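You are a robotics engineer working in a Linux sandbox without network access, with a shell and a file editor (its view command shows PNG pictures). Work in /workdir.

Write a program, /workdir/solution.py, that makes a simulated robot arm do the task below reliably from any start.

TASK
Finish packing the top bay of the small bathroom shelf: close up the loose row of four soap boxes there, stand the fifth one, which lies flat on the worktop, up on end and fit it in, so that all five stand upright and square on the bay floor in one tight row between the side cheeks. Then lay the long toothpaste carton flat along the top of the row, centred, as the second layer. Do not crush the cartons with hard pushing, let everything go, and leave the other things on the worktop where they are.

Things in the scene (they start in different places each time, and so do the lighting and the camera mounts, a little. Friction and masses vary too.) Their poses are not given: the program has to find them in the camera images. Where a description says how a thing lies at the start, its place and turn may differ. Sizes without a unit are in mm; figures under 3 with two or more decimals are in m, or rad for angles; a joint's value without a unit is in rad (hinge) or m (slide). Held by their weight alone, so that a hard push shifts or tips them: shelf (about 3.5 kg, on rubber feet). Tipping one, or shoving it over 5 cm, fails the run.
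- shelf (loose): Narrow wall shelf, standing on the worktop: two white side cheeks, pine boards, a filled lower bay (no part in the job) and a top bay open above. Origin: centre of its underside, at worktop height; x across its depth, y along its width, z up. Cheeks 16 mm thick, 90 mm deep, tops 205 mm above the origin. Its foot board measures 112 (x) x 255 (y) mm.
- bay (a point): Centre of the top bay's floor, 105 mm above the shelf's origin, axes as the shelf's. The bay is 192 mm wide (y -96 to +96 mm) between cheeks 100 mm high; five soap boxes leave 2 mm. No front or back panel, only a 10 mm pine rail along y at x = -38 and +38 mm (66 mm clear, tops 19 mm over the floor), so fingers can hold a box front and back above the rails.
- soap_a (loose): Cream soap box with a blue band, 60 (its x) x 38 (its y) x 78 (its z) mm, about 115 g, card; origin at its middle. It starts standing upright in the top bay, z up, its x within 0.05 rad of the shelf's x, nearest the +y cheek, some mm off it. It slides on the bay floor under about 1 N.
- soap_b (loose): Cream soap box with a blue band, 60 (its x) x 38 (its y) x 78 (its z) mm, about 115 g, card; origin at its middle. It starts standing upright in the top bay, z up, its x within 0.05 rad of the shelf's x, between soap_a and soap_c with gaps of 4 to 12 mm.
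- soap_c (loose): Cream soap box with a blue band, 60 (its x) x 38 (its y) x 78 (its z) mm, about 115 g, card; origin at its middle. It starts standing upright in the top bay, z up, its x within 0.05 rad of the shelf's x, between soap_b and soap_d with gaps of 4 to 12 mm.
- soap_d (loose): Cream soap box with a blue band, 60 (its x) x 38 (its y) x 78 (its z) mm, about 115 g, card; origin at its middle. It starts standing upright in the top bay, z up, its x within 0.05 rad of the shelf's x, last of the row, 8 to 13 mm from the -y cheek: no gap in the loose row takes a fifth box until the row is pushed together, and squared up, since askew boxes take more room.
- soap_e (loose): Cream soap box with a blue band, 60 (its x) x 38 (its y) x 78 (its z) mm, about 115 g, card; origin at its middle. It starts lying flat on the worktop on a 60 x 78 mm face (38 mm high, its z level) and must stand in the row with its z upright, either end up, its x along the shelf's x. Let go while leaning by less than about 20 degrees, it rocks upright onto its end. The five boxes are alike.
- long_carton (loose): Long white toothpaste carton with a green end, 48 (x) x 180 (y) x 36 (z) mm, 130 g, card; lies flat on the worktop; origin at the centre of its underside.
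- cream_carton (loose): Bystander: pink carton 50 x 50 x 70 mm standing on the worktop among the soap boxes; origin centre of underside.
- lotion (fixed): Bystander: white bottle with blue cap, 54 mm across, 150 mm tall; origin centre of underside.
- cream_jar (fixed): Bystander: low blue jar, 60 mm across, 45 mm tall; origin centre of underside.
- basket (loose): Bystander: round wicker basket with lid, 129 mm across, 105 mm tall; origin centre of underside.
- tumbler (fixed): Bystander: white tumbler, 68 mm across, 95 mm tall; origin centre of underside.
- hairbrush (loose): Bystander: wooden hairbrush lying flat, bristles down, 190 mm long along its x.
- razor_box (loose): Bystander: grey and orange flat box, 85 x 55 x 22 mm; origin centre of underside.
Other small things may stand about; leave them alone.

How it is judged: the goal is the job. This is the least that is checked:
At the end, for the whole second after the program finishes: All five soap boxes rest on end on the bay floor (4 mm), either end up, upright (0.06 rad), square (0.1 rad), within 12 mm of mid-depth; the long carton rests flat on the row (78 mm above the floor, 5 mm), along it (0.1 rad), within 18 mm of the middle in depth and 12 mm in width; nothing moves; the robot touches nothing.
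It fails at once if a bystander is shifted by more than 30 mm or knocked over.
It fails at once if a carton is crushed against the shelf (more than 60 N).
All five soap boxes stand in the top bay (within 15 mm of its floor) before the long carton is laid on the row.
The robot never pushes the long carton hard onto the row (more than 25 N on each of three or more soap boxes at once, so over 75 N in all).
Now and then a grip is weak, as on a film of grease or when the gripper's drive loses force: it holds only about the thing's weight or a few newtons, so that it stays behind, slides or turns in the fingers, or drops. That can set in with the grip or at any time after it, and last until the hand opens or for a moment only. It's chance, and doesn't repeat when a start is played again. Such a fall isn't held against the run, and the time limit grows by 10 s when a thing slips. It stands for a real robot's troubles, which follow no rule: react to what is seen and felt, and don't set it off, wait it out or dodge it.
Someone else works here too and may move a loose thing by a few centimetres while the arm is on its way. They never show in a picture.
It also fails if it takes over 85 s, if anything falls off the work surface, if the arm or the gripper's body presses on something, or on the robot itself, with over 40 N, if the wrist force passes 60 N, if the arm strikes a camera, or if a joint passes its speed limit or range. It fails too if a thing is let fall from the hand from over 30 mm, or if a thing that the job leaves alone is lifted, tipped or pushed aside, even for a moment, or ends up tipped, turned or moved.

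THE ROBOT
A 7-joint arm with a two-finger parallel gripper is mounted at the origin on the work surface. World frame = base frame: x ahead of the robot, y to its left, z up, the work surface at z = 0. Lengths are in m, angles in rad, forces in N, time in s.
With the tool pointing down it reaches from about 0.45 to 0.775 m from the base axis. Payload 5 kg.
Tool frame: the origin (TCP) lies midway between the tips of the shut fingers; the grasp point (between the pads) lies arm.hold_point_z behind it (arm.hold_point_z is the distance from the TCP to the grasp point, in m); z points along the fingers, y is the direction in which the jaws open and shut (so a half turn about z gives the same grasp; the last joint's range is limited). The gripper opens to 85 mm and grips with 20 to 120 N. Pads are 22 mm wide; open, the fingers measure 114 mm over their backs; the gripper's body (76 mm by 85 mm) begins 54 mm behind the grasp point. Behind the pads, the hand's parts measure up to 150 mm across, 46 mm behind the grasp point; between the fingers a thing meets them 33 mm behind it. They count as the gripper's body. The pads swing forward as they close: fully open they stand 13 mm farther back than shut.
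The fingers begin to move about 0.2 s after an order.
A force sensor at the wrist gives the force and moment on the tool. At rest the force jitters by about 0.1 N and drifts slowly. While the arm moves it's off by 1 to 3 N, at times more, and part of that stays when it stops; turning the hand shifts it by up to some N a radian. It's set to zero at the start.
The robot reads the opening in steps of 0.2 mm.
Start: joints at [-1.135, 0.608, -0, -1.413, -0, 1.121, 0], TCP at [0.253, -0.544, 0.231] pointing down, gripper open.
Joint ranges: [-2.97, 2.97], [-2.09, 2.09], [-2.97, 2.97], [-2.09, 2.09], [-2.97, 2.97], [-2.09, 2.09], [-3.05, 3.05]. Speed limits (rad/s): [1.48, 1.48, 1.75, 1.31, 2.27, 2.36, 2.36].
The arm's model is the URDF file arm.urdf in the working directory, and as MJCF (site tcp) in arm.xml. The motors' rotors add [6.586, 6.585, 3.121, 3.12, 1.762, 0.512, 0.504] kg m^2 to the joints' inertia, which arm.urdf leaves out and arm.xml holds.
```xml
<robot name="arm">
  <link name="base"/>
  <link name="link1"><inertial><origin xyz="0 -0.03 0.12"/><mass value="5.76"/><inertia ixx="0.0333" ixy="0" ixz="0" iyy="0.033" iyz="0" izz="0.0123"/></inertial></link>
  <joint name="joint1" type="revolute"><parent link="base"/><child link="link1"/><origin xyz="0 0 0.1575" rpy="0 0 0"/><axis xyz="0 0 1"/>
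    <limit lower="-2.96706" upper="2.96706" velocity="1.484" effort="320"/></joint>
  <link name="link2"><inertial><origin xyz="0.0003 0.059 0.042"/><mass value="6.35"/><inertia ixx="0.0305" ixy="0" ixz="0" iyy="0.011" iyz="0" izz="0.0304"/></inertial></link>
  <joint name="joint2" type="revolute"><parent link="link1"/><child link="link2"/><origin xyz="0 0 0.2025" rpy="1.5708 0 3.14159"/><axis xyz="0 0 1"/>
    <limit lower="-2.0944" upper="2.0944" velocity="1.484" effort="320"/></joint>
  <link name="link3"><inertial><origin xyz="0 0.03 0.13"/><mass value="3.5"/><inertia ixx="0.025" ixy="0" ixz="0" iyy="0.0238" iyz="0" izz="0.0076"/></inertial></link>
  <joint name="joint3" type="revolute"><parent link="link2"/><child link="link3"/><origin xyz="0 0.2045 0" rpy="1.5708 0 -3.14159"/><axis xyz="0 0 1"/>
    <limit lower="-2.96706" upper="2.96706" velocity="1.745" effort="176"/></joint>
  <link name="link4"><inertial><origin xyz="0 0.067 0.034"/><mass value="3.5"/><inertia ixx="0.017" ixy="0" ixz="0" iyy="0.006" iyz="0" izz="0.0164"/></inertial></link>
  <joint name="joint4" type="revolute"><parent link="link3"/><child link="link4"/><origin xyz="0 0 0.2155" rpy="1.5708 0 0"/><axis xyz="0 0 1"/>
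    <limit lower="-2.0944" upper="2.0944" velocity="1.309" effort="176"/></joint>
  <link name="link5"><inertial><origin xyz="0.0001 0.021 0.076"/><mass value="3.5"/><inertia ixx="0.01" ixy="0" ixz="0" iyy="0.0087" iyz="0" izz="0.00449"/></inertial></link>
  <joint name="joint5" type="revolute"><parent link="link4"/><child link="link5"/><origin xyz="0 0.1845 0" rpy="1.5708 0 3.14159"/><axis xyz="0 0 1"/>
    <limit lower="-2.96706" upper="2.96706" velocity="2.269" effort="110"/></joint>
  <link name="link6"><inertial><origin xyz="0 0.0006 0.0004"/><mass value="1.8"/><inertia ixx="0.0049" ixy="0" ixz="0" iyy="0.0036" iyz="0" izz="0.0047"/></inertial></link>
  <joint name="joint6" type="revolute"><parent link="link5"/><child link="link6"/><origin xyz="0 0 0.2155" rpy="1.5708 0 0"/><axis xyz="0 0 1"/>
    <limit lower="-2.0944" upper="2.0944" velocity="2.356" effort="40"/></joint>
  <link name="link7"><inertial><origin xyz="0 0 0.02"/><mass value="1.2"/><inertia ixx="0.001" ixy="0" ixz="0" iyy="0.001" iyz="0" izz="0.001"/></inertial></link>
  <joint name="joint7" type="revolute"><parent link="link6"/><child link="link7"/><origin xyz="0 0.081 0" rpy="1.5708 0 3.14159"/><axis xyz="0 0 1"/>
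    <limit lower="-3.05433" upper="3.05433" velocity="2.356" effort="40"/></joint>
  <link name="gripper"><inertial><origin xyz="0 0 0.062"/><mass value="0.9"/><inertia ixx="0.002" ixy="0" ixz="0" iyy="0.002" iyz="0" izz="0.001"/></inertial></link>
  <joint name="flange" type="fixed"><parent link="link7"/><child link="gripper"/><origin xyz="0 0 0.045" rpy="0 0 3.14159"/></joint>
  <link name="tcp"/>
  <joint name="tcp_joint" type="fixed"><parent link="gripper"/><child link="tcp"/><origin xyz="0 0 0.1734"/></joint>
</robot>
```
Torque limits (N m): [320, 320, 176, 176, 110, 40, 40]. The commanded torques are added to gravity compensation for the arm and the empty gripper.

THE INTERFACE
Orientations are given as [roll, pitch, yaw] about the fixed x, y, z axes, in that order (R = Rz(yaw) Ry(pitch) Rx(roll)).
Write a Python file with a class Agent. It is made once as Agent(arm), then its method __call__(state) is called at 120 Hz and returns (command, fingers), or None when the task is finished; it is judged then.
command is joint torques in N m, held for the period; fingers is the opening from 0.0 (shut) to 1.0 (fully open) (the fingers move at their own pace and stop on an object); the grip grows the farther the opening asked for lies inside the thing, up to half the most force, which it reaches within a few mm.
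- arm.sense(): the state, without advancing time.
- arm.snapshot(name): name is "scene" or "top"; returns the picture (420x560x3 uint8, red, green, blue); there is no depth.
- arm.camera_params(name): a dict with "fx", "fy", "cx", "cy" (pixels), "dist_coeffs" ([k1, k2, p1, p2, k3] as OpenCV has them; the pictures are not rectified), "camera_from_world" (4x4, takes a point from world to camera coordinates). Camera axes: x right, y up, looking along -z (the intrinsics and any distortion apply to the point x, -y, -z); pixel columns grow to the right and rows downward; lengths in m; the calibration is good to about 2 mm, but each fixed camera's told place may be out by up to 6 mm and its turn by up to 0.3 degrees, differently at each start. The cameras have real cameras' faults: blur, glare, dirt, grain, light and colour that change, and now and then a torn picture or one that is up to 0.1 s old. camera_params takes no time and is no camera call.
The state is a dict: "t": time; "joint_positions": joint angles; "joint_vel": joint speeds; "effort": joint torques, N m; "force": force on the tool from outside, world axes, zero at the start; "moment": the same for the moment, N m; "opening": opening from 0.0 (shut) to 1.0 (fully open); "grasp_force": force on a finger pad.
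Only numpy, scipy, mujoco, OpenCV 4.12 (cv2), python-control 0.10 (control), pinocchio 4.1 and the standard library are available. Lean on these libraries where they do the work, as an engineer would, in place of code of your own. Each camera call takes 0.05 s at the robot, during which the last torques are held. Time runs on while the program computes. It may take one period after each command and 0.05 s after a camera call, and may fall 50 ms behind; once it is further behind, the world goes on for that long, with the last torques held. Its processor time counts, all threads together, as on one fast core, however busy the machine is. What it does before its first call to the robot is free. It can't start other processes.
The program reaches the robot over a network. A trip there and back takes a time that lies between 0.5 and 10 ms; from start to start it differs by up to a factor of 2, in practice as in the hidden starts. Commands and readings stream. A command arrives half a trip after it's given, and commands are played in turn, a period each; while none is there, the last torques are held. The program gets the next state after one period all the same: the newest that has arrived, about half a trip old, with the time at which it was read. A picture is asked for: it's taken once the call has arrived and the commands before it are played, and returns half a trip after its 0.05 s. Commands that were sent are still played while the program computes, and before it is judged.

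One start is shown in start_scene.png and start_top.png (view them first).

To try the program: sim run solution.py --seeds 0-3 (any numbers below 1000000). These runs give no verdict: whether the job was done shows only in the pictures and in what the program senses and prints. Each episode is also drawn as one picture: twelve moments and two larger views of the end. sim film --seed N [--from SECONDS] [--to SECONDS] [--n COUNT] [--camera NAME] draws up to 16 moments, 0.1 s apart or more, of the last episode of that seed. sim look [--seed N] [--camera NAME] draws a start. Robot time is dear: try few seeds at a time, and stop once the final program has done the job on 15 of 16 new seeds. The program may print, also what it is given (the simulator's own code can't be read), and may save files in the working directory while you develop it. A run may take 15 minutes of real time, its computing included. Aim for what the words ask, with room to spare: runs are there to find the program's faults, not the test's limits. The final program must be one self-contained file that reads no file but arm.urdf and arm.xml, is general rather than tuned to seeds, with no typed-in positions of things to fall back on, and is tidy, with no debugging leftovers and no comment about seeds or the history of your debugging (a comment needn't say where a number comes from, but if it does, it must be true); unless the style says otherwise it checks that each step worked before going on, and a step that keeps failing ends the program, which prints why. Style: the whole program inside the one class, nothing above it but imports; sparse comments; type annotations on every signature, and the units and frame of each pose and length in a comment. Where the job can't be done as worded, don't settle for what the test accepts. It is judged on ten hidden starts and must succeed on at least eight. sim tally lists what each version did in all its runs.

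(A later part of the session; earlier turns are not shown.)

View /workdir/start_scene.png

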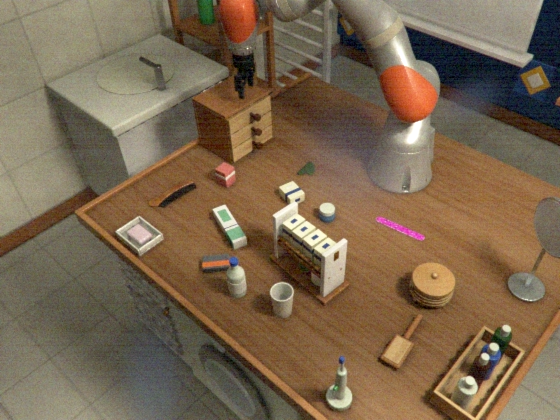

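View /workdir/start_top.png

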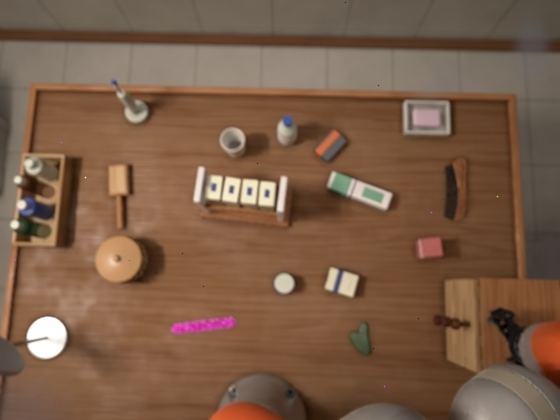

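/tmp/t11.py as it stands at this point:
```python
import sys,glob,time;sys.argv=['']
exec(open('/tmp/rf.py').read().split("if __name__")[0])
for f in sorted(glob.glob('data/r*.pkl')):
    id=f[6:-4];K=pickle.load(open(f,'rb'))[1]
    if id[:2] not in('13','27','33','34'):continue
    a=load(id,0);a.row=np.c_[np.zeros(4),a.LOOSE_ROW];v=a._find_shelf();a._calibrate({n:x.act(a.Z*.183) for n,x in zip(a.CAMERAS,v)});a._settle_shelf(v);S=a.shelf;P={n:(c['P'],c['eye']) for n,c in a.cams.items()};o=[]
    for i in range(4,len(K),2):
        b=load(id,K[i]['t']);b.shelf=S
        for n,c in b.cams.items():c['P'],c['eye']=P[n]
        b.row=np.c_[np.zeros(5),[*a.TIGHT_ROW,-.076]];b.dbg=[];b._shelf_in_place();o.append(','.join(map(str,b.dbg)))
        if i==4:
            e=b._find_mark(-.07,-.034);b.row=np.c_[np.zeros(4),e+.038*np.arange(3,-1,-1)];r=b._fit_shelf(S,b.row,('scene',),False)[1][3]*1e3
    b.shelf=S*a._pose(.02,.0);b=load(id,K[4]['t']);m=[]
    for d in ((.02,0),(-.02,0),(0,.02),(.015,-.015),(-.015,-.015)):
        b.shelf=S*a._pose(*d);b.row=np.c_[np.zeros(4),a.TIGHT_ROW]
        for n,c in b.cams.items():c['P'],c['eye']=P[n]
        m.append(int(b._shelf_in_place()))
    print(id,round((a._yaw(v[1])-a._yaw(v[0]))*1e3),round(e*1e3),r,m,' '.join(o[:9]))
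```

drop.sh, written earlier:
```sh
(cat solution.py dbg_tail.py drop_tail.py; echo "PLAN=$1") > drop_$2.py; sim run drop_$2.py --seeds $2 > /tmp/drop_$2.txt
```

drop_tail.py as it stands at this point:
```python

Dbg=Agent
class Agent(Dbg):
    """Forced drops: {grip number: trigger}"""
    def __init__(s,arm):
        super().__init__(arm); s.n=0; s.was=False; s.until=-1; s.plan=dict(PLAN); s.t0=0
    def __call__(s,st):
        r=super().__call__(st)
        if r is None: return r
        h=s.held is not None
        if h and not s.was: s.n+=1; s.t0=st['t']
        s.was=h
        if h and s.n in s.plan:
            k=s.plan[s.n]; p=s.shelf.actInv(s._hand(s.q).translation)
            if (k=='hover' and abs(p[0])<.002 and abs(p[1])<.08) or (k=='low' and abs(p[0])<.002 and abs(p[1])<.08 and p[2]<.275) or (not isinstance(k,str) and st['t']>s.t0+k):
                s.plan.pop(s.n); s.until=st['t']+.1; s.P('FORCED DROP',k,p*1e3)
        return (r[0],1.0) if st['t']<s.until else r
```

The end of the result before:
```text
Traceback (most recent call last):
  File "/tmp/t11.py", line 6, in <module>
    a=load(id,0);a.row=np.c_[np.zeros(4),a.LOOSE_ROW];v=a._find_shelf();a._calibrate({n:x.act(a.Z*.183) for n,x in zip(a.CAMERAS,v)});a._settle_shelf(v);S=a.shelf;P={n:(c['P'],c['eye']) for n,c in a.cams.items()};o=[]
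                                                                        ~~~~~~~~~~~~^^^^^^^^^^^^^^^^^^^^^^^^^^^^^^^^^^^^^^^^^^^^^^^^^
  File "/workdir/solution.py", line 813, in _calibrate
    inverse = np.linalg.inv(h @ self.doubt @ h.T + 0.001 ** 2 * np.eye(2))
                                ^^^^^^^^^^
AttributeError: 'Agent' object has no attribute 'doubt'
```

```bash
cd /workdir; sed -i 's/a.cams={}/a.cams={};a.doubt=np.diag(np.tile([0.003]*3+[0.0025]*3,2)**2)/' /tmp/rf.py; OMP_NUM_THREADS=1 python /tmp/t11.py
```

```text
13436316 7 -41 [ -1.1 -39.3] [0, 0, 0, 0, 0] 72,69,67,58,-3 67,66,68,61,1 73,81,29,60,0 72,83,28,58,1 75,74,73,63,-2 74,72,71,62,68 69,68,67,60,66 75,72,70,61,67 13,-16,-20,-4,8
13439031 6 -39 [ -3.7 -38.5] [0, 0, 0, 0, 0] 40,45,55,61,7 39,45,54,61,5 40,46,54,62,5 40,47,55,65,3 45,50,58,66,3 75,1,67,78,7 75,0,64,77,6 39,47,55,52,4 40,48,54,64,62
13439951 1 -36 [  2.8 -36.9] [0, 0, 0, 0, 0] 52,46,37,35,-1 60,60,51,56,10 59,59,52,55,10 49,58,39,38,8 50,60,39,38,8 51,46,33,38,1 51,46,34,36,41 60,60,49,51,54 53,48,38,39,41
13440614 -2 -38 [  2.3 -38.7] [0, 0, 0, 0, 0] 70,75,74,73,-7 67,71,70,70,-5 70,27,58,73,-6 70,27,58,73,-6 67,74,74,75,-12 68,74,74,74,78 67,70,69,71,77 68,74,74,74,78 21,36,26,11,10
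27137119 1 -41 [  1.4 -39.3] [0, 0, 0, 0, 0] 78,73,65,66,-2 74,71,65,65,-1 74,70,64,65,-1 78,13,63,68,4 77,13,63,67,3 77,73,67,68,-1 77,73,65,64,68 74,70,64,66,69 79,105,85,90,72
27137123 6 -38 [ -2.  -38.2] [0, 0, 0, 0, 0] 88,88,89,76,14 88,82,86,75,8 115,49,12,79,14 115,50,11,78,13 89,85,82,86,14 88,85,89,77,87 88,83,87,76,87 89,85,86,77,82 51,-5,-13,-22,-30
27137216 1 -37 [  2.1 -37.2] [0, 0, 0, 0, 0] 86,82,81,66,1 85,80,78,67,3 86,9,54,67,6 85,10,54,66,7 86,86,89,68,5 86,82,80,66,52 83,79,79,68,54 78,80,79,66,51 26,11,16,-18,-17
33433533 1 -37 [ -2.  -37.1] [0, 0, 0, 0, 0] 53,57,61,61,5 64,55,59,58,4 61,56,58,57,3 60,3,65,62,5 60,4,66,61,5 61,58,65,76,5 56,57,61,60,57 61,57,62,59,54 60,56,62,59,55
34033301 5 -39 [ -2.5 -39. ] [0, 0, 0, 0, 0] 63,59,54,50,0 62,57,53,48,0 62,56,55,52,0 61,57,54,48,-1 60,55,55,51,-1 62,57,56,52,-1 61,56,55,48,0 61,57,55,48,-1 61,55,56,50,-1
34453711 0 -38 [  1.5 -37.7] [0, 0, 0, 0, 0] 63,64,68,68,4 59,59,62,64,2 61,61,64,67,0 68,37,64,64,4 69,37,62,64,4 62,62,67,72,4 61,61,66,68,71 59,59,64,64,70 61,60,61,60,63
34923998 -2 -39 [  0.3 -37.1] [0, 0, 0, 0, 0] 78,81,80,82,-3 82,80,76,79,3 95,-3,78,81,4 94,-3,78,81,5 87,87,95,96,1 84,82,79,83,93 83,81,76,79,89 91,88,92,81,92 32,16,17,-10,-16
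```

```bash
cd /workdir; sed -i '/self.dbg = getattr/d' solution.py; python - <<'E'
t=open('drop_tail.py').read()
t=t.replace("s.n+=1;","s.n=None if s.held['model'] is None else 'carton' if s.packed else 'fit' if abs(s.soap.rotation[2,2])>.99 else 'stand';")
t=t.replace("abs(p[0])<.002 and abs(p[1])<.08) or (k=='low' and abs(p[0])<.002 and abs(p[1])<.08 and p[2]<.275)","abs(p[0])<.004 and abs(p[1])<.08 and p[2]>.28) or (k=='low' and abs(p[0])<.004 and p[1]<-.06 and p[2]<.275)")
open('drop_tail.py','w').write(t)
E
cat > show.sh <<'E'
cat "$@" | grep -E "^seed .*: |peaks| s[,:] |WEAK|FORCED|fail|Error|Giving|on row|id |File|False" | cut -c1-175 | sed 's/(forces smoothed.*limit)//'
E
sh drop.sh "{}" 14 & sh drop.sh "{'fit':'low'}" 17 & sh drop.sh "{'stand':1.6}" 10 & sh drop.sh "{'carton':1.5}" 3; wait; sh show.sh /tmp/drop_{14,17,10,3}.txt
```

```text
seed 14: ran (46.28 s, 2.25 s of it while the program computed)
  peaks : {'wrist_N': 16.97, 'joint_speed': 0.7}
    id 52260268
    [44.5] carton on row 0.91 [ -0.3  -2.  201.   18.8] 0.0
    45.0 s: five boxes in the row and the carton on top.
seed 14 drawn, picture: /workdir/pics/film_43_14.png
seed 17: ran (68.96 s, 5.24 s of it while the program computed)
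  peaks : {'wrist_N': 15.25, 'joint_speed': 0.7}
    id 52254935
    [25.2] WEAK 33
    [27.2] FORCED DROP low [ -0.  -70.  274.7]
    28.7 s, fit box in: the thing slipped out of the fingers
    [32.5] slot False []
    [32.5] locate fail soap box [0.63, 0.58, 0.58]
    [67.2] carton on row 0.87 [ -0.4   0.1 201.   -4.7] 0.0
    67.7 s: five boxes in the row and the carton on top.
seed 17 drawn, picture: /workdir/pics/film_45_17.png
seed 10: ran (60.46 s, 4.56 s of it while the program computed)
  peaks : {'wrist_N': 14.86, 'joint_speed': 0.7}
    id 52257780
    [16.9] FORCED DROP 1.6 [ 112.2 -148.9  305. ]
    [17.1] WEAK 30
    17.4 s, stand box up: the thing slipped out of the fingers
    [22.2] slot False []
    [50.1] locate fail carton [0.48, 0.49, 0.44]
    [58.7] carton on row 0.88 [ -0.4  -4.4 201.    5.7] 0.0
    59.2 s: five boxes in the row and the carton on top.
seed 10 drawn, picture: /workdir/pics/film_42_10.png
seed 3: ran (60.43 s, 3.88 s of it while the program computed)
  peaks : {'wrist_N': 14.49, 'joint_speed': 0.7}; upsets: ['soap_e was moved 25 mm at 3.2 s']
    id 52257828
    [41.1] FORCED DROP 1.5 [-236.7 -423.2  299.4]
    [41.3] WEAK 31
    41.7 s, lay carton: the thing slipped out of the fingers
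    [45.5] carton on row 0.92 [-116.9 -330.2   18.   111. ] 0.0
    [58.6] carton on row 0.89 [  1.1   0.4 201.   11.3] 0.0
    59.1 s: five boxes in the row and the carton on top.
seed 3 drawn, picture: /workdir/pics/film_44_3.png
```

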